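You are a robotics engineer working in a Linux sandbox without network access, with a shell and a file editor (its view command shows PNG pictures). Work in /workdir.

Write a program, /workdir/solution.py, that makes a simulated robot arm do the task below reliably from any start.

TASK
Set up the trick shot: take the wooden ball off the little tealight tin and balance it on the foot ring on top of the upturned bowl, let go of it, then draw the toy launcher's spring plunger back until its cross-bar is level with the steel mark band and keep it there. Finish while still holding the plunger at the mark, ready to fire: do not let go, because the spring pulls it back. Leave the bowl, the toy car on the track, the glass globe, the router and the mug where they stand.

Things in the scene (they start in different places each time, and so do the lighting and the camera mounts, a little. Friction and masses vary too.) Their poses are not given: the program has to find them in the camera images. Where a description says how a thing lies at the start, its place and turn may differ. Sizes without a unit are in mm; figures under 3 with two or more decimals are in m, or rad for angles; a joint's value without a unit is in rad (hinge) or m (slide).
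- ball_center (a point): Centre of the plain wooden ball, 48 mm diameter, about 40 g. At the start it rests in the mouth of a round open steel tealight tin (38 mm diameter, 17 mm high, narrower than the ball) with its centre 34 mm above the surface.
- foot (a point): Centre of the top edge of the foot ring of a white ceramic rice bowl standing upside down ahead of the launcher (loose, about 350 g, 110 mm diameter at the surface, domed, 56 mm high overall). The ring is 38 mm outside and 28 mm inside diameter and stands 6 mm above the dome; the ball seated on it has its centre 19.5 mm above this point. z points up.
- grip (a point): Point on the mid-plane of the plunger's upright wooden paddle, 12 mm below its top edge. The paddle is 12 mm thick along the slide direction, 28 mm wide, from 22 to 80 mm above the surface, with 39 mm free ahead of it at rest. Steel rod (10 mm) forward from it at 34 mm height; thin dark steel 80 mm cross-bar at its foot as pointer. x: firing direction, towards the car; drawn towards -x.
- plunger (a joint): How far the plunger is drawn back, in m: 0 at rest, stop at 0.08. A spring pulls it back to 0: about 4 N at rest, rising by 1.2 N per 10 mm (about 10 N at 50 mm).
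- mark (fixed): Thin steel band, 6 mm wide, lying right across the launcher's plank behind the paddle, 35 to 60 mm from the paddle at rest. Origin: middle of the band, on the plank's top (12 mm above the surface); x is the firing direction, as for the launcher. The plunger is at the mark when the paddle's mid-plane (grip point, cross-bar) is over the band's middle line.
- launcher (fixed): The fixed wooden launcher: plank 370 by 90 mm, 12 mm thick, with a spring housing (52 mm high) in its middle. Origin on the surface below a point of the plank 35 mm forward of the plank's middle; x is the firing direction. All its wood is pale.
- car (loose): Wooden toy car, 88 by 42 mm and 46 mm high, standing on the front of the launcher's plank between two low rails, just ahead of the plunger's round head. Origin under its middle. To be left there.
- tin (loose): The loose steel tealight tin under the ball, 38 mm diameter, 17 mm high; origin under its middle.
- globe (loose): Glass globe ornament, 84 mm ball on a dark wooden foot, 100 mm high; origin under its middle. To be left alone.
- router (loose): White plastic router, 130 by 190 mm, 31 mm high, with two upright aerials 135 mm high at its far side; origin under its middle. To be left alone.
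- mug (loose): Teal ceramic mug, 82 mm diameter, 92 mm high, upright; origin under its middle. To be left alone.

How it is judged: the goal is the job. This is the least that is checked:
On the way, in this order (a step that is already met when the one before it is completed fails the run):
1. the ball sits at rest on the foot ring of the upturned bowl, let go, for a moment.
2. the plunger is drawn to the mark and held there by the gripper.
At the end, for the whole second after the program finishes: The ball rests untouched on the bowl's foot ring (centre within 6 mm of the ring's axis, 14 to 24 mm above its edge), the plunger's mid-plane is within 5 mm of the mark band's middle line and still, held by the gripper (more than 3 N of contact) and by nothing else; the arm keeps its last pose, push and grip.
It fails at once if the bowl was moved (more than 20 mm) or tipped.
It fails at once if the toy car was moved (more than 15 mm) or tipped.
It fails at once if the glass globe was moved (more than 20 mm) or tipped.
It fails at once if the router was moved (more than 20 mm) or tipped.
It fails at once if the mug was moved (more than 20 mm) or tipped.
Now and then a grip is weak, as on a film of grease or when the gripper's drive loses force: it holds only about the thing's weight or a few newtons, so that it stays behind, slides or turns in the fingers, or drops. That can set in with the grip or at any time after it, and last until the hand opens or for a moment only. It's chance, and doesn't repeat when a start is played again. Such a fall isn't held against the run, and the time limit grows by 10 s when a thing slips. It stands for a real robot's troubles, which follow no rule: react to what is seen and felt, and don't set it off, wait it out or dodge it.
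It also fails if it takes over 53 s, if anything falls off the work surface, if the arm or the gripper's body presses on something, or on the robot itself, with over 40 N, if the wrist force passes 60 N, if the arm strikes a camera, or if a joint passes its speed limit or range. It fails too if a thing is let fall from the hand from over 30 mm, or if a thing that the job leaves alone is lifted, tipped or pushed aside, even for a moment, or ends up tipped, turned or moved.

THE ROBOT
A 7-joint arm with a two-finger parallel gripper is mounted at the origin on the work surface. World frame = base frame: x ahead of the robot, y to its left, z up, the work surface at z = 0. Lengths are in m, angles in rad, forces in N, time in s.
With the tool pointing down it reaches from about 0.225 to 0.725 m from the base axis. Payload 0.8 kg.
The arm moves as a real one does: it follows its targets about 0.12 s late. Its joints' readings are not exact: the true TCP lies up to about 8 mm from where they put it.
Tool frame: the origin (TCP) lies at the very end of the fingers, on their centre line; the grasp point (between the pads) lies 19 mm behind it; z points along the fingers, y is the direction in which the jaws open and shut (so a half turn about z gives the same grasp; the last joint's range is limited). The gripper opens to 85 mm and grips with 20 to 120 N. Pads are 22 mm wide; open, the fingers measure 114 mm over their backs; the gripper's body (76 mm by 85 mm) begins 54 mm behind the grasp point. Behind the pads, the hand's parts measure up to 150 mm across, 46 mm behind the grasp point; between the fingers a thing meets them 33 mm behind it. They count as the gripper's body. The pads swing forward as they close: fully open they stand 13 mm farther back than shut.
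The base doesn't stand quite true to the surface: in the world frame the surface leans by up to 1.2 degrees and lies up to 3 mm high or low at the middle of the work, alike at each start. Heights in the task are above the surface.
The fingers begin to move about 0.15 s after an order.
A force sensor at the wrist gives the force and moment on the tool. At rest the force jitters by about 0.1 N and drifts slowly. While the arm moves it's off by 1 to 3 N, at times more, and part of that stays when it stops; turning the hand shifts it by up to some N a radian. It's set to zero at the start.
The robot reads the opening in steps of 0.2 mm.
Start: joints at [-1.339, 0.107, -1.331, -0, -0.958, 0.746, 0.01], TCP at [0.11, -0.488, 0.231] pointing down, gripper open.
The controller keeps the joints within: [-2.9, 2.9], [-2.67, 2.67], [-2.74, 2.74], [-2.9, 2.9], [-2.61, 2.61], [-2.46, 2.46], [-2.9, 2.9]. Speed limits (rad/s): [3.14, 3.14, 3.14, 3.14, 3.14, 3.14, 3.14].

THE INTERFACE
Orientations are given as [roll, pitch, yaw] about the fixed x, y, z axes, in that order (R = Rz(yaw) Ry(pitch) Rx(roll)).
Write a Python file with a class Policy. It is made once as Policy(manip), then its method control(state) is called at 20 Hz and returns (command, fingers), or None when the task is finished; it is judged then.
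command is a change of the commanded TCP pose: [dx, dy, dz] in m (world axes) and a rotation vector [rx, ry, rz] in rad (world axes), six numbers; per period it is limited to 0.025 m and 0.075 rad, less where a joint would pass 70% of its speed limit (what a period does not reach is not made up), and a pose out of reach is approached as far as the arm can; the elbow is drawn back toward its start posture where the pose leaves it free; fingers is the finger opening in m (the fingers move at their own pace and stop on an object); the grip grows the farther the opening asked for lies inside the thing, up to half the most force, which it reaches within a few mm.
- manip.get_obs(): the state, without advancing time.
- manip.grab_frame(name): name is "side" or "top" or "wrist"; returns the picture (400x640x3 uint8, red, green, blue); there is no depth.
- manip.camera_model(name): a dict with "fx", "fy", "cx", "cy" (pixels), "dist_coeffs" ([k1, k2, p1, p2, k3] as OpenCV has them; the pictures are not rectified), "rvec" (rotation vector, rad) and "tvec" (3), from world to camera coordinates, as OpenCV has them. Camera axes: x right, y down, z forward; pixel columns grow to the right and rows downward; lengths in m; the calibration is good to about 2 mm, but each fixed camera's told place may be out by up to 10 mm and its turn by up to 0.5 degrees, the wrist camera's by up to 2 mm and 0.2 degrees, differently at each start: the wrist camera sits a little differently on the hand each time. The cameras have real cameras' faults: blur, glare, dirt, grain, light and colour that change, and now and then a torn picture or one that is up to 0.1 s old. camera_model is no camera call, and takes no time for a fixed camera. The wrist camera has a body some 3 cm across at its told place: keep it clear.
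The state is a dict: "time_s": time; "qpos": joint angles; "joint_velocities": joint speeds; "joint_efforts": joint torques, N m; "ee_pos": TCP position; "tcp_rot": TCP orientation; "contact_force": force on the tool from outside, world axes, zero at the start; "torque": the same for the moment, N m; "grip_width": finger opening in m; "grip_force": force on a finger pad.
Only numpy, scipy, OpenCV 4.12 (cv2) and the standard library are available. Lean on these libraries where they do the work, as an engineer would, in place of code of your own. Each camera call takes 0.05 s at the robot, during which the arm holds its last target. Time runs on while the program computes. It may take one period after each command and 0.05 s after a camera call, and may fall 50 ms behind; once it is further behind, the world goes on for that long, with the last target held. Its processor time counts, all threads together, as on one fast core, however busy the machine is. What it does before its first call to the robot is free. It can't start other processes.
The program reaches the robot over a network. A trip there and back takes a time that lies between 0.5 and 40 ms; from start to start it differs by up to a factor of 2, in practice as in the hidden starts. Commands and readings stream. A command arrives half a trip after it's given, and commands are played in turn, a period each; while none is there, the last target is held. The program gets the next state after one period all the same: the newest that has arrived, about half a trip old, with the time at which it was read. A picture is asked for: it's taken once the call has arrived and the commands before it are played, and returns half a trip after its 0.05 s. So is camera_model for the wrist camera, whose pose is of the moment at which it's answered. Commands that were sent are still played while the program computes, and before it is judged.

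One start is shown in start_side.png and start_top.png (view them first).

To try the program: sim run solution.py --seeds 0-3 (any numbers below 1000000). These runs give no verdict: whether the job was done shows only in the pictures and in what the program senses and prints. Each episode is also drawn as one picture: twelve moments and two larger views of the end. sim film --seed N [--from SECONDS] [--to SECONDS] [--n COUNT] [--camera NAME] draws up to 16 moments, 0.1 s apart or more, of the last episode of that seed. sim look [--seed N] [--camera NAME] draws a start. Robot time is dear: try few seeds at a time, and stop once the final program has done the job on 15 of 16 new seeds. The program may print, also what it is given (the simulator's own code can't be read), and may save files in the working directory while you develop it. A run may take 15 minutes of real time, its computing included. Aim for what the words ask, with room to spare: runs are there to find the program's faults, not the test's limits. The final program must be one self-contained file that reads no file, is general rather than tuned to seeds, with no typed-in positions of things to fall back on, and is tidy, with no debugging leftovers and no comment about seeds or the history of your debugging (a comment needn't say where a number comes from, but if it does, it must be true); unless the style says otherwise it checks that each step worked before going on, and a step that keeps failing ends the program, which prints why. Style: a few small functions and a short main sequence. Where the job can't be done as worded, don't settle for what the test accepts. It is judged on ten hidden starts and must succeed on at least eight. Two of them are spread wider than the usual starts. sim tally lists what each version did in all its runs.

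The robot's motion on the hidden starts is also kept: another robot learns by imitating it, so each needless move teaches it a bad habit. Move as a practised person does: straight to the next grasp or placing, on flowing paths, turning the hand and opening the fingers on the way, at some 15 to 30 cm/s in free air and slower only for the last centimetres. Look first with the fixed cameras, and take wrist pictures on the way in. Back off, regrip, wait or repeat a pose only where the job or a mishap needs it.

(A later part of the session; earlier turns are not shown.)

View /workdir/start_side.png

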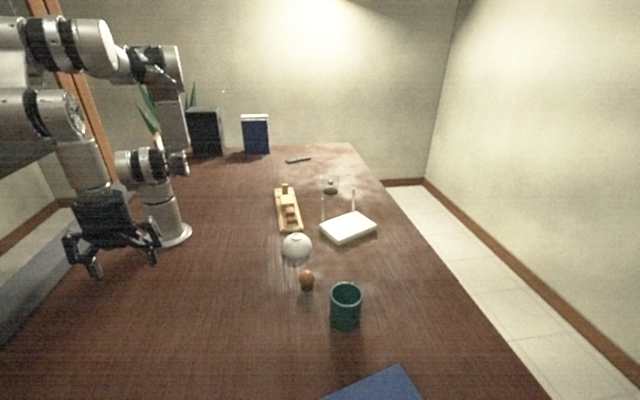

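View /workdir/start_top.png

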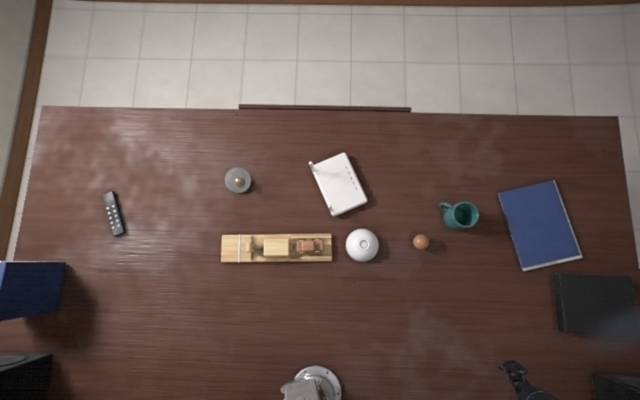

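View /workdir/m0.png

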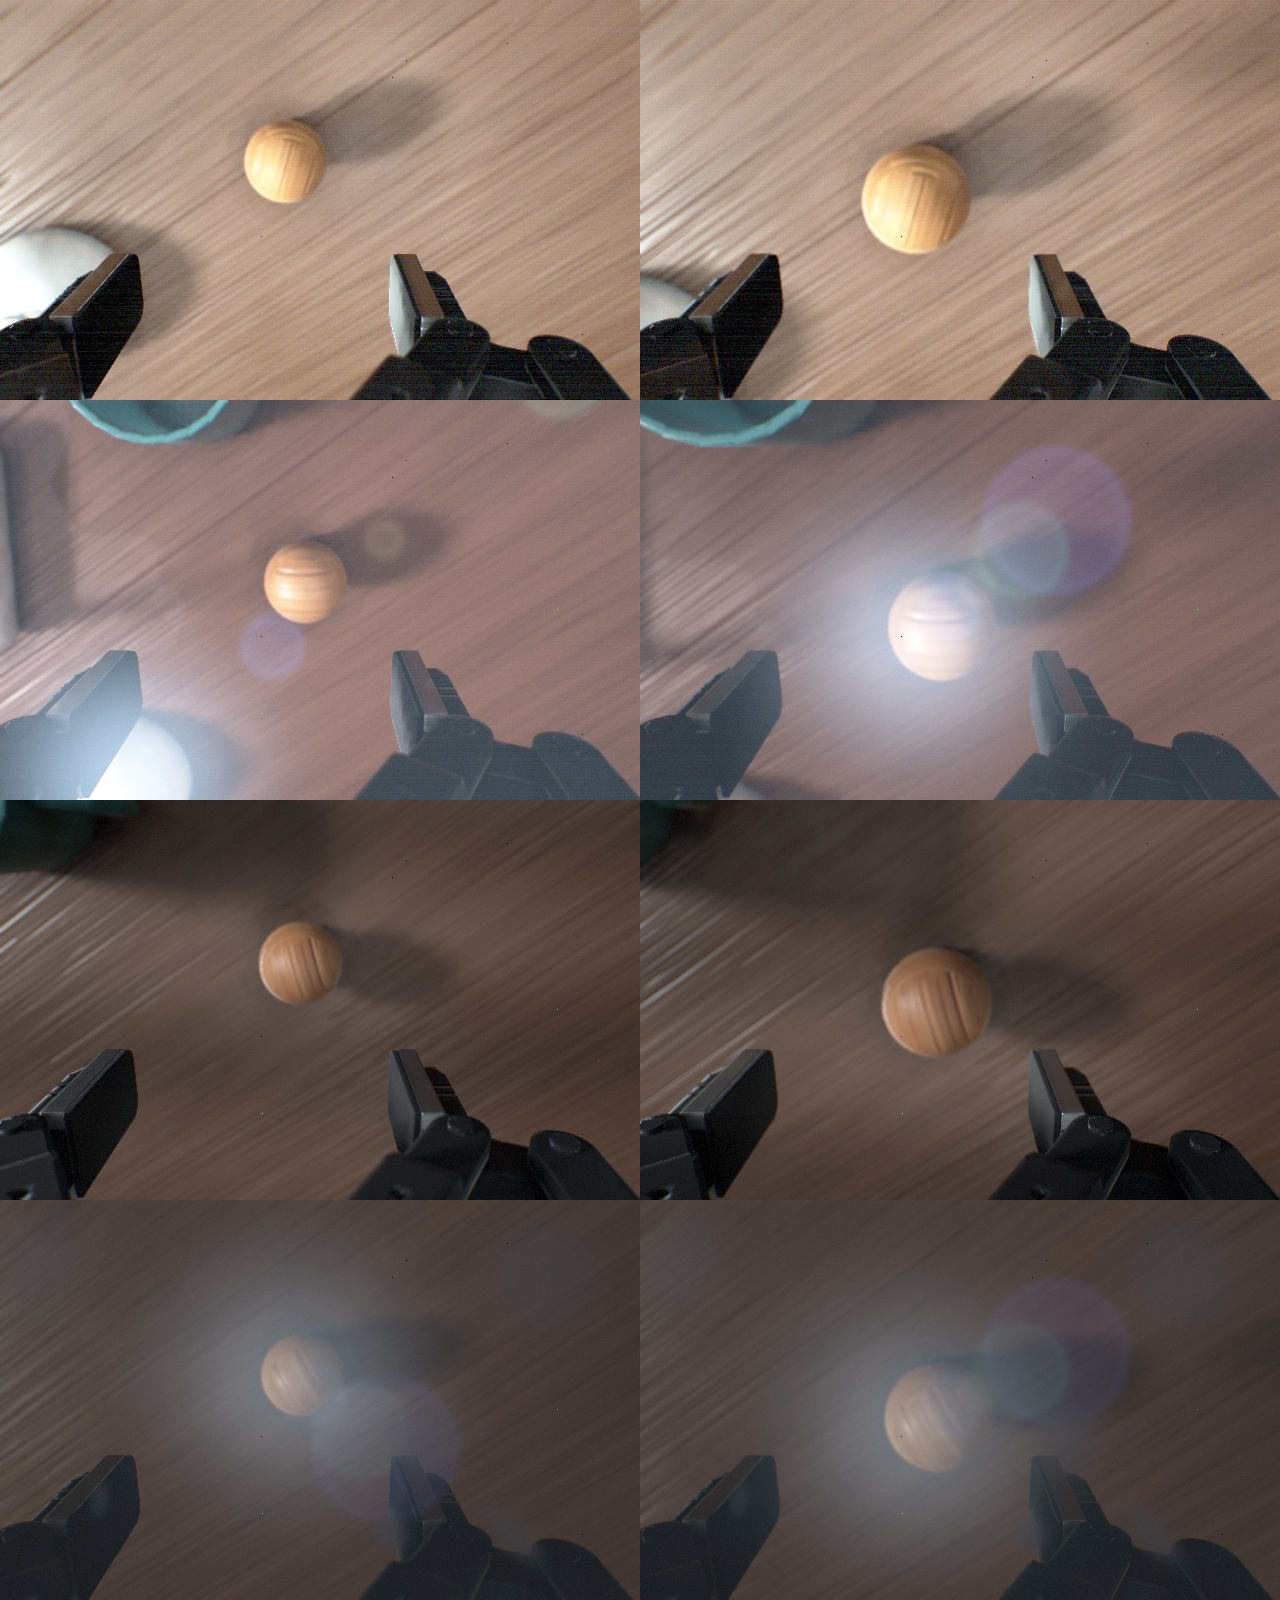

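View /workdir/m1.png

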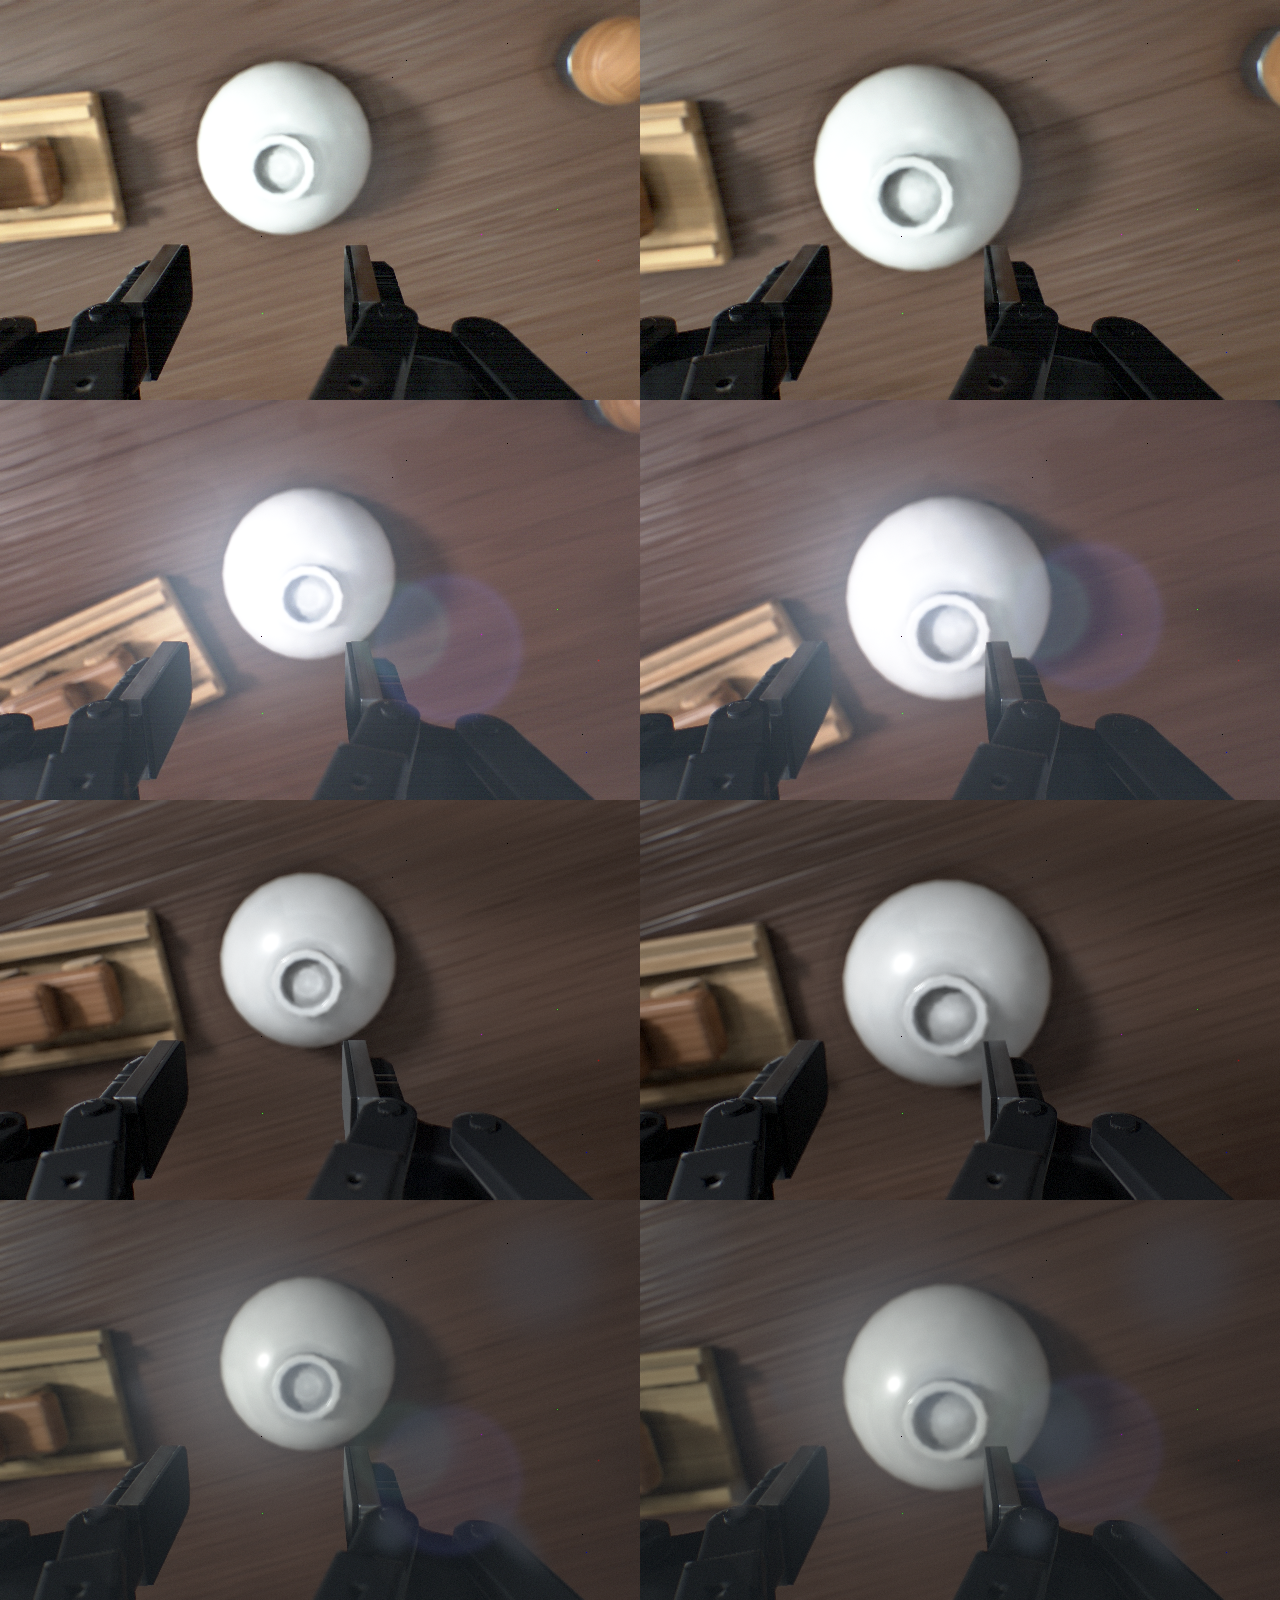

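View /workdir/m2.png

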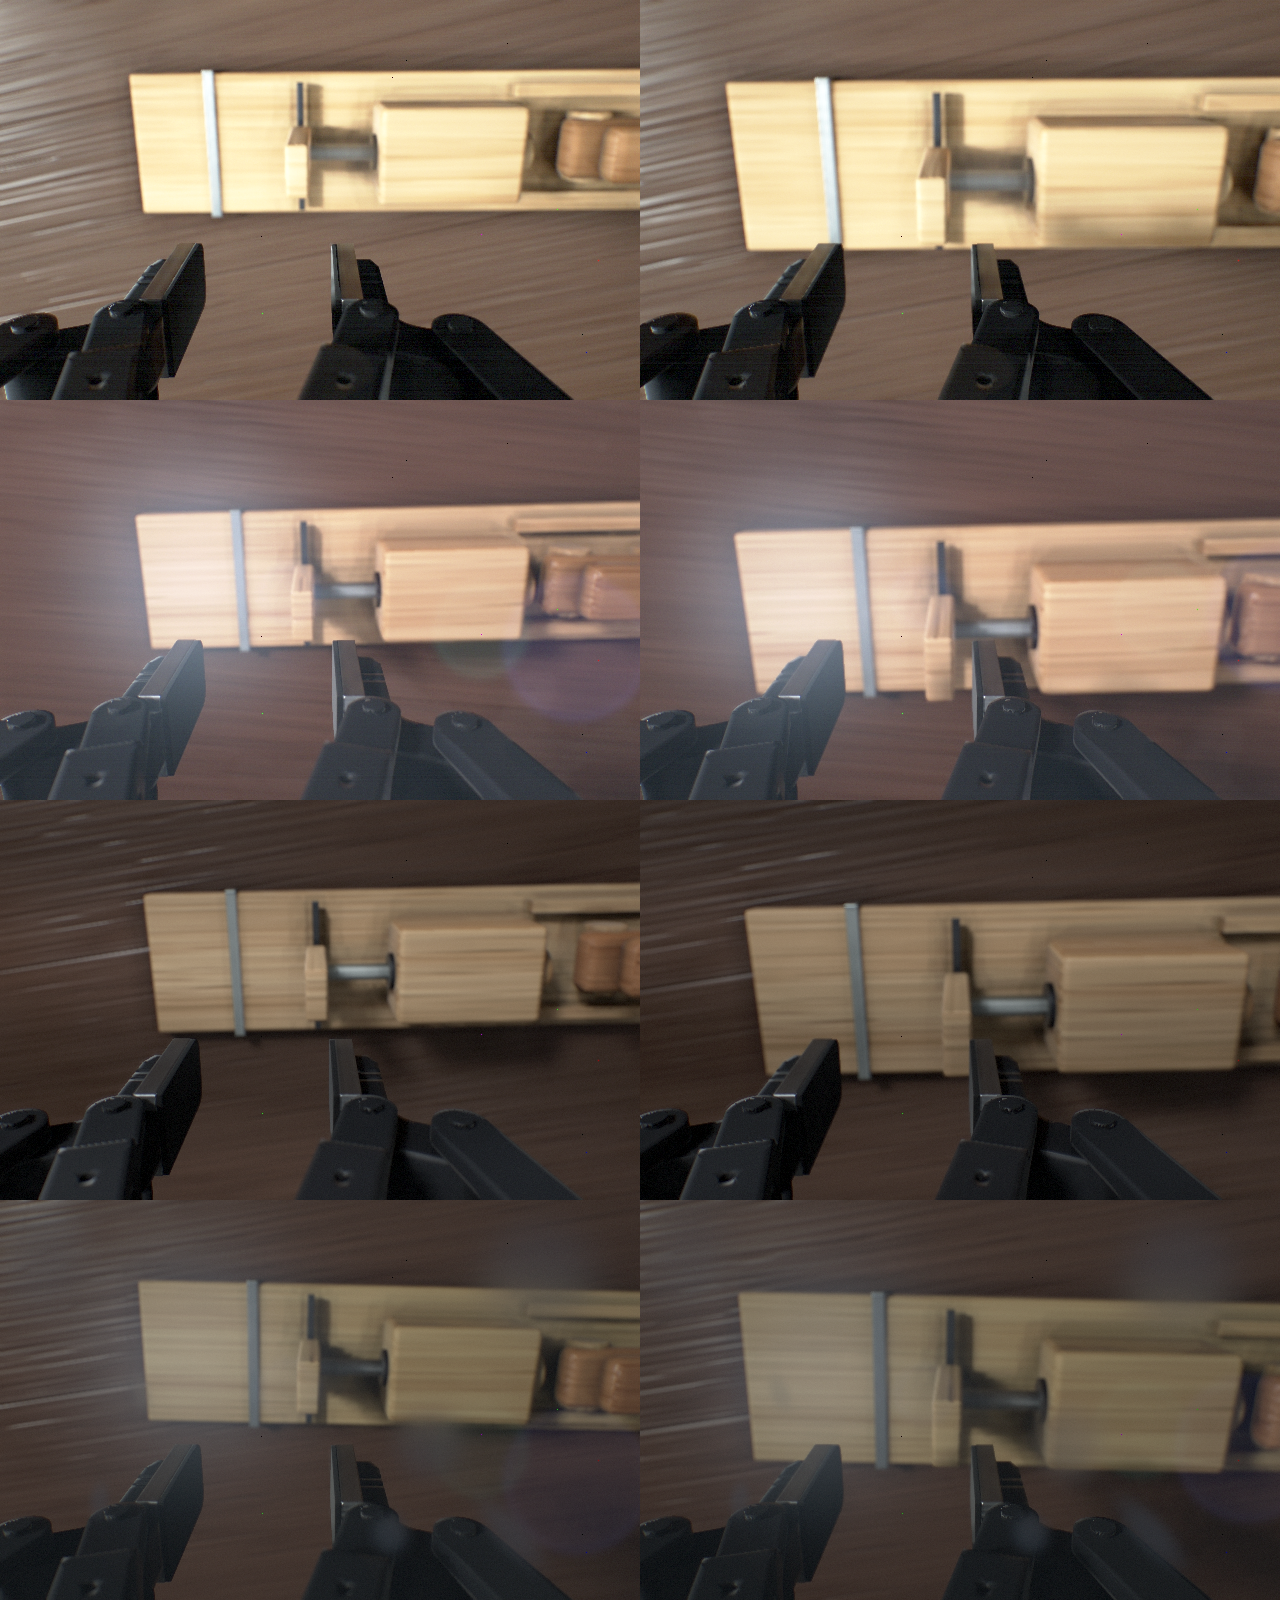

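```bash
cd /workdir; cat > solution.py <<'E'
"""Set up the trick shot: ball onto the bowl's foot ring, then hold the plunger at the mark.

The top camera gives the rough layout. Each target is measured again with the wrist camera on
the way down to it, which cancels most of the arm's and the fixed camera's errors.
"""
import cv2
import numpy as np
from scipy.optimize import least_squares
from scipy.spatial.transform import Rotation

cv2.setNumThreads(1)

# The things (m).
BALL_R, BALL_ON_TIN = 0.024, 0.034
BOWL_R, BOWL_H, BALL_ON_BOWL = 0.055, 0.056, 0.0755
PLANK_L, PLANK_W, PLANK_H = 0.37, 0.09, 0.012
PADDLE_T, BAR_H = 0.012, 0.024
ROUTER_L, ROUTER_W, AERIAL_H = 0.19, 0.13, 0.135
BAND_RANGE = (0.035, 0.060)     # from the paddle at rest back to the band
PADDLE_AT = 0.100               # from the plank's rear end to the paddle at rest

# The hand.
BALL_DEPTH = 0.015              # the fingertips reach this far below the ball's centre
PADDLE_TIP = 0.056              # fingertip height on the paddle, just above the housing's top
BALL_OPEN, BALL_SHUT = 0.072, 0.040
PADDLE_OPEN, PADDLE_SHUT = 0.040, 0.004
DT, FAST, SLOW, ACCEL = 0.05, 0.28, 0.12, 0.8
TURN_ARM = 0.22                 # a turn of 1 rad counts as this much path
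TRIES = 4

# Weights on the (L, a, b) colour channels that make a thing brighter than the table.
WHITE, PALE, ORANGE, TEAL = (1, -1, 0), (1, 0, 0.7), (0.4, 0.3, 1), (0, -1, 0)

UP = np.array([0.0, 0.0, 1.0])
CELL = 0.004
GRID = np.stack(np.meshgrid(np.arange(0.1, 0.9, CELL), np.arange(-0.72, 0.72, CELL), [0.02],
                            indexing="ij"), -1)[:, :, 0]


class Failed(Exception):
    """A step kept failing."""


# ---------------------------------------------------------------- geometry

def heading(angle):
    return np.stack([np.cos(angle), np.sin(angle), np.zeros_like(angle)], -1)


def axes(angle):
    return np.array([heading(angle), heading(angle + np.pi / 2), UP])


def at(point, z):
    return np.array([point[0], point[1], z])


def circle(radius, count=24):
    """An outline: points and their outward normals."""
    normals = heading(np.arange(count) * 2 * np.pi / count)
    return radius * normals, normals


def rectangle(length, width, angle):
    along, across = np.linspace(-0.46, 0.46, 7) * length, np.linspace(-0.35, 0.35, 4) * width
    rows = np.array([(x, s * width / 2, 0, 0, s, 0) for s in (-1, 1) for x in along]
                    + [(s * length / 2, y, 0, s, 0, 0) for s in (-1, 1) for y in across])
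    return rows[:, :3] @ axes(angle), rows[:, 3:] @ axes(angle)


class View:
    """A picture with the pose and lens of the camera that took it."""

    def __init__(self, image, model):
        self.lab = cv2.cvtColor(image.astype(np.float32) / 255, cv2.COLOR_RGB2Lab)
        self.focal = np.array([model["fx"], model["fy"]])
        self.centre = np.array([model["cx"], model["cy"]])
        self.k1, self.k2 = model["dist_coeffs"][:2]
        self.rot = Rotation.from_rotvec(model["rvec"]).as_matrix()
        self.pos = -self.rot.T @ model["tvec"]

    def project(self, points):
        local = (points - self.pos) @ self.rot.T
        xy = local[..., :2] / np.maximum(local[..., 2:], 1e-3)
        r2 = (xy ** 2).sum(-1, keepdims=True)
        return xy * (1 + self.k1 * r2 + self.k2 * r2 ** 2) * self.focal + self.centre

    def at_height(self, point, z):
        """The point at height z that is seen in the same direction."""
        return self.pos + (point - self.pos) * (z - self.pos[2]) / (point[2] - self.pos[2])

    def channel(self, weights, blur):
        return cv2.GaussianBlur(self.lab @ np.float32(weights), (0, 0), blur)


def sample(image, pixels):
    return cv2.remap(image, pixels.astype(np.float32), None, cv2.INTER_LINEAR,
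                     borderMode=cv2.BORDER_REPLICATE)


# ---------------------------------------------------------------- the layout, from above

def table_map(view, weights, contrast):
    return sample(view.channel(weights, 0.8), view.project(GRID)) / contrast


def outline_score(image, points, normals, gap=0.008):
    """For each grid cell, how much of an outline centred there is bright inside and dark outside."""
    margin, (rows, cols) = 60, image.shape
    padded = cv2.copyMakeBorder(image, *[margin] * 4, cv2.BORDER_REPLICATE)
    inner, outer = (np.rint((points + s * gap * normals)[:, :2] / CELL).astype(int) + margin for s in (-1, 1))
    total = sum(np.clip(padded[i:i + rows, j:j + cols] - padded[k:k + rows, m:m + cols], -1, 1)
                for (i, j), (k, m) in zip(inner, outer))
    return cv2.GaussianBlur(total / len(points), (0, 0), 1)


def peak(score, allowed=True):
    score = np.where(allowed, score, -np.inf)
    index = np.unravel_index(np.argmax(score), score.shape)
    return score[index], GRID[index]


def distance_to(point):
    return np.hypot(GRID[..., 0] - point[0], GRID[..., 1] - point[1])


def find_rectangle(image, length, width, step, allowed=True):
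    found = [(*peak(outline_score(image, *rectangle(length, width, angle)), allowed), angle)
             for angle in np.arange(0, np.pi, step)]
    return max(found, key=lambda f: f[0])


def find_ball(view, height, allowed):
    score, ball = peak(outline_score(table_map(view, ORANGE, 10), *circle(BALL_R)), allowed)
    return view.at_height(ball, height) if score > 0.65 else None


def survey(view):
    """Rough places of all things, or None if the picture does not show them."""
    white = table_map(view, WHITE, 20)
    _, router, router_angle = find_rectangle(white, ROUTER_L, ROUTER_W, np.radians(10))
    bowl_score, bowl = peak(outline_score(white, *circle(BOWL_R), 0.007), distance_to(router) > 0.11)
    clear = (distance_to(bowl) > PLANK_L / 2 + BOWL_R - 0.01) & (distance_to(router) > 0.1)
    plank_score, plank, aim = find_rectangle(table_map(view, PALE, 15), PLANK_L, PLANK_W, np.radians(3), clear)
    if (bowl - plank) @ heading(aim) < 0:
        aim -= np.pi
    off_plank = (np.abs((GRID - plank) @ axes(aim)[:2].T) > (PLANK_L / 2 + 0.01, PLANK_W / 2 + 0.01)).any(-1)
    free = off_plank & (distance_to(bowl) > BOWL_R + 0.01) & (distance_to(router) > ROUTER_W / 2)
    _, mug = peak(cv2.GaussianBlur(table_map(view, TEAL, 1), (0, 0), 5))
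    _, globe = peak(outline_score(white, *circle(0.042)), free)
    ball = find_ball(view, BALL_ON_TIN, free)
    if ball is None or min(bowl_score, plank_score) < 0.5:
        return None
    bowl, plank = view.at_height(bowl, 0.0), view.at_height(plank, PLANK_H)
    obstacles = np.vstack([                             # points along their top edges
        circle(BOWL_R)[0] + at(bowl, BOWL_H),
        circle(0.06)[0] + at(view.at_height(mug, 0.05), 0.092),
        circle(0.042)[0] + at(view.at_height(globe, 0.058), 0.1),
        rectangle(ROUTER_L, ROUTER_W, router_angle)[0] + at(router, AERIAL_H),
        rectangle(PLANK_L, PLANK_W, aim)[0] + at(plank, 0.06)])
    rear = plank - PLANK_L / 2 * heading(aim)
    return {"ball": ball, "bowl": bowl, "plank": np.r_[rear, aim], "obstacles": obstacles, "free": free}


# ---------------------------------------------------------------- exact places, from the wrist

def fit_outline(view, outline, guess, spread, weights, last_row=395):
    """Fit a pose so that its outline lies on the picture's edges; None if too little of it does.

    The pose begins with x, y, z; spread says how far each of its values may be from the guess.
    Rows below last_row are hidden by the hand.
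    """
    image = view.channel(weights, 1.2)
    points, normals = outline(guess)
    steps = np.arange(-2.5, 2.51, 0.2)
    shifts = np.array([(x * spread[0], y * spread[1], 0) for x in steps for y in steps])[:, None]
    inner, outer = (view.project(points + shifts + s * 0.0025 * normals) for s in (-1, 1))
    votes = np.tanh((sample(image, inner) - sample(image, outer)) / 5) * (outer[..., 1] < last_row)
    pose = np.array(guess, float)
    pose[:3] += shifts[np.argmax(votes.sum(1)), 0]

    for reach in (8, 4, 3):
        points, normals = outline(pose)
        pixels = view.project(points)
        out = view.project(points + 0.001 * normals) - pixels
        out /= np.linalg.norm(out, axis=1, keepdims=True)
        seen = ((pixels > 5) & (pixels < (635, last_row))).all(1)
        if seen.sum() < 0.35 * len(seen):
            return None
        offsets = np.arange(-reach, reach + 0.1, 0.25)
        lines = pixels[:, None] + offsets[:, None] * out[:, None]
        fall = sample(image, lines - out[:, None]) - sample(image, lines + out[:, None])
        edges = lines[np.arange(len(lines)), fall.argmax(1)]
        used = seen & (fall.max(1) > 0.6)

        def misses(p):
            return ((view.project(outline(p)[0]) - edges) * out).sum(1)[used]

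        pose = least_squares(lambda p: np.r_[misses(p), (p - guess) / spread], pose,
                             loss="cauchy", x_scale=spread, max_nfev=8).x
    return pose if (np.abs(misses(pose)) < 1.5).sum() > 0.6 * seen.sum() else None


def measure_ball(view, guess, spread=(0.012, 0.012, 0.012), last_row=395):
    def outline(centre):
        sight = centre - view.pos
        distance = np.linalg.norm(sight)
        side = np.cross(view.rot[1], sight)
        side /= np.linalg.norm(side)
        normals = flat @ np.array([side, np.cross(sight / distance, side), sight])
        return centre + normals * BALL_R / np.sqrt(1 - (BALL_R / distance) ** 2), normals

    flat = circle(1, 64)[1]
    return fit_outline(view, outline, guess, spread, ORANGE, last_row)


def measure_bowl(view, guess):
    """Middle of the bowl's rim, on the surface."""
    rim, normals = circle(BOWL_R, 72)
    return fit_outline(view, lambda centre: (centre + rim, normals), guess, (0.012, 0.012, 0.012), WHITE, 205)


def measure_plank(view, guess, spread=(0.012, 0.012, 0.012, 0.05)):
    """Middle of the top rear edge of the plank, and the firing direction."""
    rows = np.array([(x, s * PLANK_W / 2, 0, 0, s, 0) for s in (-1, 1) for x in np.linspace(0.005, 0.22, 26)]
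                    + [(0, y, 0, -1, 0, 0) for y in np.linspace(-0.04, 0.04, 24)])

    def outline(pose):
        return pose[:3] + rows[:, :3] @ axes(pose[3]), rows[:, 3:] @ axes(pose[3])

    return fit_outline(view, outline, guess, spread, PALE, 240)


def find_stripe(view, plank, along, across, height, weights):
    """Distance from the plank's rear end of a thin dark stripe across it, or None."""
    xs = np.arange(along[0] - 0.005, along[1] + 0.005, 0.00025)
    patch = np.stack(np.meshgrid(xs, np.linspace(*across, 16), [height - PLANK_H]), -1)[:, :, 0]
    profile = np.median(sample(view.channel(weights, 1), view.project(plank[:3] + patch @ axes(plank[3]))), 0)
    profile = np.convolve(profile, np.ones(9) / 9, "same")
    depth = np.minimum(profile[:-40], profile[40:]) - profile[20:-20]
    best = np.argmax(depth)
    if depth[best] < 1.5:
        return None
    near = slice(max(best - 16, 0), best + 17)
    return np.average(xs[20:-20][near], weights=np.maximum(depth[near] - depth[best] / 2, 0))
E
cat > dev/t1.py <<'E'
import sys;sys.path.insert(0,'.')
from solution import *
import pickle,glob,time
np.set_printoptions(precision=1,suppress=True,linewidth=200)
for i,f in enumerate(sorted(glob.glob('data/p_*'))):
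    d=pickle.load(open(f,'rb'));t=time.process_time();r=survey(View(*d['top']))
    print(i,round(time.process_time()-t,2),r['ball']*1e3,r['bowl']*1e3,r['plank']*1e3,((r['bowl']-r['plank'][:3])@axes(r['plank'][3]).T)*1e3)
ims=[]
for f in sorted(glob.glob('data/e_*')):
    log,pics,r=pickle.load(open(f,'rb'));print();row=[]
    for tag,im,c,t0,o1,o2 in pics:
        t=time.process_time();v=View(im,c);ex=''
        if 'ball' in tag: p=measure_ball(v,r['ball'])
        elif 'bowl' in tag:
            p=measure_bowl(v,at(r['bowl'],0))
            if tag=='bowl':
                o=im[...,::-1].copy()
                for q in v.project(np.vstack([circle(.055,40)[0]+p,circle(.019)[0]+p+.056*UP])): cv2.circle(o,tuple(np.rint(q).astype(int)),1,(0,0,255),-1)
                row.append(cv2.resize(o[50:290,170:430],None,fx=1.5,fy=1.5))
        else:
            p=measure_plank(v,np.r_[r['plank']-.185*heading(r['ang']),r['ang']])
            if p is not None: ex=np.array([find_stripe(v,p,(.03,.075),(-.03,.04),.0125,(0,0.3,1)),find_stripe(v,p,(.085,.115),(.024,.037),.024,(1,0,1))],float)*1e3
        print(tag,None if p is None else p*1e3,ex,round(time.process_time()-t,3))
    ims.append(np.vstack(row))
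cv2.imwrite('m0.png',np.hstack(ims))
E
OMP_NUM_THREADS=1 python dev/t1.py
```

View /workdir/m0.png

```text
0 0.24 [ 517.9 -276.8   34. ] [555.5 101.8   0. ] [  454.5   559.5    12.  -1361.4] [468.7   3.6 -12. ]
1 0.14 [ 537.9 -340.1   34. ] [ 396.5 -199.     0. ] [  511.2   277.7    12.  -1780.2] [490.2 -13.1 -12. ]
2 0.13 [ 565.6 -205.5   34. ] [457.6 -48.9   0. ] [  533.9   420.2    12.  -1727.9] [475.3  -2.  -12. ]
3 0.14 [ 490.6 -253.1   34. ] [441.1  -3.9   0. ] [  414.7   466.7    12.  -1518.4] [471.3   1.8 -12. ]
4 0.14 [ 565.4 -197.9   34. ] [445.6 -81.    0. ] [  531.4   378.4    12.  -1780.2] [467.2  11.6 -12. ]
5 0.14 [ 450.9 -229.2   34. ] [518.7 -93.6   0. ] [  560.6   377.3    12.  -1675.5] [472.7   7.6 -12. ]
6 0.14 [ 514.4 -439.    34. ] [441.    4.4   0. ] [  458.1   458.7    12.  -1623.2] [454.6   6.6 -12. ]
7 0.13 [ 474.4 -186.    34. ] [474.2 -77.    0. ] [  528.5   385.5    12.  -1675.5] [465.6  -5.6 -12. ]
8 0.15 [ 502.5 -181.9   34. ] [510.2  -4.    0. ] [  461.3   457.8    12.  -1466.1] [464.4   0.3 -12. ]
9 0.14 [ 533.9 -383.5   34. ] [ 482.  -174.8    0. ] [  425.2   276.6    12.  -1466.1] [454.9   9.3 -12. ]
10 0.15 [ 498.6 -316.5   34. ] [501.9 -36.3   0. ] [  574.    436.5    12.  -1727.9] [478.3   2.8 -12. ]
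11 0.15 [ 371.8 -371.8   34. ] [ 376.4 -178.7    0. ] [  475.    289.8    12.  -1780.2] [478.7   0.9 -12. ]
12 0.16 [ 526.3 -344.1   34. ] [493.8 -60.8   0. ] [  540.3   393.4    12.  -1675.5] [456.6   1.3 -12. ]
13 0.15 [ 431.2 -336.    34. ] [506.4  16.3   0. ] [  578.2   464.6    12.  -1727.9] [454.1  -0.8 -12. ]
14 0.15 [ 372.1 -359.8   34. ] [546.8   0.1   0. ] [  463.8   472.7    12.  -1413.7] [479.8   8.  -12. ]
15 0.15 [ 458.8 -344.    34. ] [461.7  65.1   0. ] [  551.5   531.3    12.  -1780.2] [474.6   9.1 -12. ]
16 0.13 [ 383.7 -292.9   34. ] [ 482.1 -154.     0. ] [  506.6   305.8    12.  -1623.2] [460.4  -0.4 -12. ]
17 0.13 [ 380.  -185.7   34. ] [ 477.6 -150.6    0. ] [  494.4   305.5    12.  -1623.2] [456.4   7.1 -12. ]
18 0.14 [ 387.8 -356.1   34. ] [514.4   0.4   0. ] [  590.2   480.9    12.  -1727.9] [486.4   0.3 -12. ]
19 0.12 [ 387.9 -217.6   34. ] [477.6   0.2   0. ] [  557.9   460.7    12.  -1727.9] [467.3  -7.3 -12. ]
20 0.13 [ 518.4 -426.9   34. ] [ 481.7 -146.5    0. ] [  484.7   317.8    12.  -1570.8] [464.4  -3.  -12. ]
21 0.13 [ 553.9 -272.6   34. ] [449.2  36.5   0. ] [  537.8   520.9    12.  -1727.9] [492.4 -11.8 -12. ]
22 0.15 [ 348.  -233.4   34. ] [490.4 -68.8   0. ] [  467.2   402.4    12.  -1518.4] [471.7  -1.5 -12. ]
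23 0.14 [ 518.2 -383.6   34. ] [420.8 -60.9   0. ] [  501.6   392.2    12.  -1727.9] [460.1  -8.9 -12. ]

ball [ 374.9 -372.6   25.3]  0.025
ballmv [ 374.9 -372.5   20.2]  0.023
ball [ 375.6 -373.    26.9]  0.023
bowl [ 376.7 -180.     0.4]  0.019
bowlmv [ 376.8 -179.9   -5.5]  0.019
bowl [ 377.1 -180.1    0.2]  0.019
pad [  480.7   284.9     8.9 -1772.8] [ 48.5 104.5] 0.023
padmv [  480.7   284.2     3.2 -1773.1] [ 48.3 104.2] 0.026
pad [  480.7   286.8     4.8 -1769.4] [ 49.  106.2] 0.026

ball [ 516.8 -387.1   26.9]  0.023
ballmv [ 516.7 -386.9   21.5]  0.02
ball [ 517.2 -387.2   28. ]  0.02
bowl [ 465.6 -182.5   -0.3]  0.017
bowlmv [ 465.7 -182.5   -5.4]  0.016
bowl [ 466.3 -182.8   -0.5]  0.017
pad [  407.4   264.     10.1 -1441.9] [ 62.6 105.6] 0.022
padmv [  408.1   262.      9.  -1442.7] [ 61.5 103.7] 0.023
pad [  407.2   264.7     8.6 -1441.5] [ 62.9 105.6] 0.023

ball [ 424.6 -343.5   26.1]  0.02
ballmv [ 424.5 -343.4   21.2]  0.019
ball [ 425.  -343.8   27.4]  0.019
bowl [498.9   5.7   3.4]  0.017
bowlmv [498.7   5.7  -2.9]  0.016
bowl [499.2   5.6   3.2]  0.017
pad [  570.7   456.3    12.7 -1707.8] [ 53.4 106.4] 0.025
padmv [  570.1   452.2    15.8 -1707.8] [ 51.5 102.5] 0.025
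pad [  570.1   457.7     9.9 -1706.1] [ 53.9 107.4] 0.023

ball [ 378.5 -360.4   24.8]  0.026
ballmv [ 378.7 -360.8   21.6]  0.02
ball [ 379.5 -361.4   28.5]  0.024
bowl [500.4  -9.3   1.6]  0.019
bowlmv [500.3  -9.2  -4. ]  0.019
bowl [500.8  -9.2   1.9]  0.021
pad [  587.3   472.     10.4 -1749.4] [ 69.7 106.9] 0.027
padmv [  586.3   471.      4.8 -1751.2] [ 69.3 105.4] 0.025
pad [  586.5   477.5    -1.9 -1747.9] [ 72.9 110.6] 0.026
```

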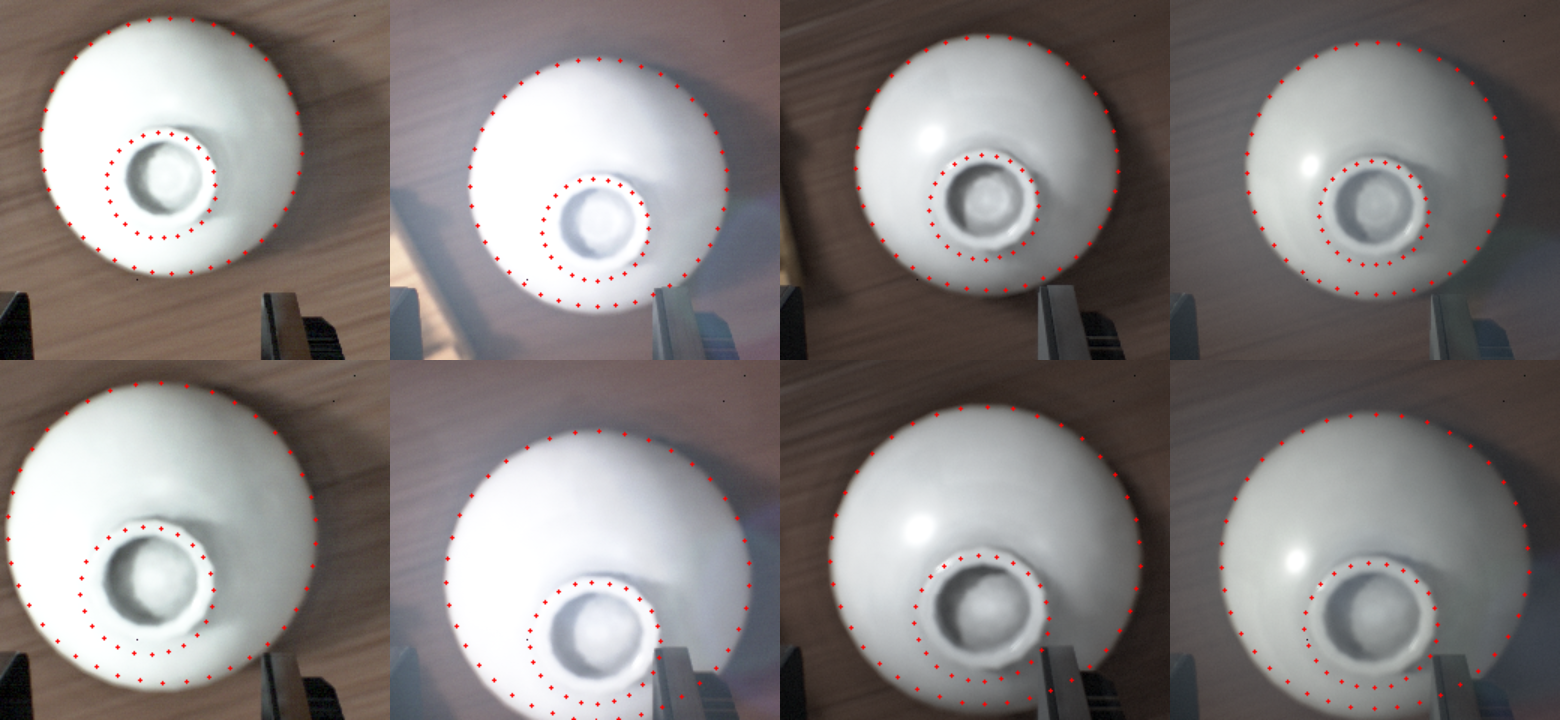

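```bash
cd /workdir; cat > dev/t2.py <<'E'
import sys;sys.path.insert(0,'.')
from solution import *
import pickle,glob,time
np.set_printoptions(precision=1,suppress=True,linewidth=200)
def dome(view,H):
    rim,n=circle(BOWL_R,72)
    el=np.radians(np.arange(0,50,2))
    prof=rim[:,None]*np.cos(el)[:,None]+H*np.sin(el)[:,None]*UP
    def outline(c):
        sight=c+prof-view.pos
        reach=((sight*n[:,None]).sum(-1)/-sight[...,2])
        return c+prof[np.arange(72),reach.argmax(1)],n
    return outline
for f in sorted(glob.glob('data/e_*')):
    log,pics,r=pickle.load(open(f,'rb'));print()
    T=np.array([s['time_s'] for s,_ in log])
    for tag,im,c,t0,o1,o2 in pics:
        v=View(im,c)
        if 'mv' in tag:
            s0=log[np.argmin(abs(T-t0))][0];k=(o1['time_s']-.05-t0)/(o1['time_s']-t0)
            v.pos+=s0['ee_pos']+k*(o1['ee_pos']-s0['ee_pos'])-o2['ee_pos']
        if 'ball' in tag: 
            print(tag,measure_ball(v,r['ball'])*1e3)
        if 'bowl' in tag:
            o=[]
            for H in (0,.04,.05,.06):
                p=fit_outline(v,dome(v,H),at(r['bowl'],0),(.012,)*3,WHITE,205)
                rr,n=circle(.014,32)
                q=fit_outline(v,lambda c:(c+rr,n),p+.056*UP,(.002,.002,.0001),(-1,0,0))
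                o+=[p[2]*1e3,None if q is None else ((q-p)*1e3)[:2]]
            print(tag,*[np.round(x,1) if x is not None else x for x in o])
        if 'pad' in tag:
            rows = np.array([(x, s * PLANK_W / 2, 0, 0, s, 0) for s in (-1, 1) for x in np.linspace(0.005, 0.22, 26)]
                    + [(0, y, 0, -1, 0, 0) for y in np.linspace(-0.04, 0.04, 24)])
            p=fit_outline(v,lambda pose:(pose[:3] + rows[:, :3] @ axes(pose[3]), rows[:, 3:] @ axes(pose[3])),np.r_[r['plank']-.185*heading(r['ang']),r['ang']],(.012,.012,.012,.05),PALE,300)
            print(tag,p*1e3,np.array([find_stripe(v,p,(.03,.075),(-.03,.04),.0125,(0,0.3,1)),find_stripe(v,p,(.085,.115),(.024,.037),.024,(1,0,1))],float)*1e3)
E
OMP_NUM_THREADS=1 python dev/t2.py
```

```text

ball [ 374.9 -372.6   25.3]
ballmv [ 375.1 -372.8   26.8]
ball [ 375.6 -373.    26.9]
bowl 0.4 None -3.1 [ 1.9 -0.9] -5.5 [ 0.9 -1. ] -8.0 [ 0.6 -0.5]
bowlmv 0.2 None -3.3 [ 1.4 -1.5] -5.0 [ 1.1 -1.1] -7.9 [ 0.6 -0.6]
bowl 0.2 None -2.7 [ 2.3 -1. ] -4.6 [ 1.3 -1.2] -6.8 [ 0.8 -0.6]
pad [  480.7   284.9     8.9 -1772.8] [ 48.5 104.5]
padmv [  480.7   284.5     9.1 -1773.7] [ 48.3 104.2]
pad [  481.    285.2     8.4 -1773.4] [ 48.4 104.7]

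ball [ 516.8 -387.1   26.9]
ballmv [ 516.8 -387.    27.2]
ball [ 517.2 -387.2   28. ]
bowl -0.3 [ 1.9 -1.6] -2.7 [ 1.6 -1.1] -4.1 [ 1.3 -1. ] -5.8 [ 0.8 -0.9]
bowlmv 0.3 [ 2.1 -1.5] -2.5 [ 1.5 -1.1] -3.5 [ 1.3 -0.9] -5.4 [ 0.8 -0.7]
bowl -0.5 [ 1.9 -1.4] -2.3 [ 1.6 -1.1] -3.2 [ 1.4 -0.9] -4.7 [ 1.1 -0.7]
pad [  407.2   264.2     9.7 -1440.9] [ 62.8 105.9]
padmv [  407.9   263.     12.5 -1443.4] [ 62.  104.5]
pad [  408.1   263.6    11.4 -1444.5] [ 62.2 104.4]

ball [ 424.6 -343.5   26.1]
ballmv [ 424.7 -343.6   27.2]
ball [ 425.  -343.8   27.4]
bowl 3.4 [ 2.3 -1.3] -0.4 [ 1.6 -0.8] -1.9 [ 1.3 -0.6] -3.7 [ 0.8 -0.4]
bowlmv 2.7 [ 2.1 -1.4] -0.3 [ 1.6 -0.8] -2.0 [ 1.2 -0.5] -3.9 [ 0.7 -0.3]
bowl 3.2 None 0.2 [ 1.5 -0.9] -1.5 [ 1.2 -0.7] -3.0 [ 0.9 -0.5]
pad [  570.7   456.3    12.7 -1707.8] [ 53.4 106.4]
padmv [  569.7   456.2    12.1 -1706.5] [ 53.4 106.2]
pad [  570.6   455.9    13.7 -1708.2] [ 53.1 105.8]

ball [ 378.5 -360.4   24.8]
ballmv [ 378.9 -361.    27.3]
ball [ 379.5 -361.4   28.5]
bowl 1.6 [ 2.4 -1. ] -1.3 [ 1.7 -0.6] -3.1 [ 1.2 -0.4] -5.1 [ 0.7 -0.2]
bowlmv 2.5 [ 2.5 -1. ] -0.3 [ 1.8 -0.6] -1.8 [ 1.5 -0.4] -3.6 [ 0.9 -0.2]
bowl 1.9 [ 2.5 -1.1] -0.8 [ 1.8 -0.7] -2.0 [ 1.5 -0.5] -3.9 [ 0.9 -0.3]
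pad [  587.3   472.     10.4 -1749.4] [ 69.7 106.9]
padmv [  586.4   471.5    10.2 -1749.8] [ 69.4 105.7]
pad [  587.4   471.1    12.2 -1753.7] [ 68.9 104.5]
```

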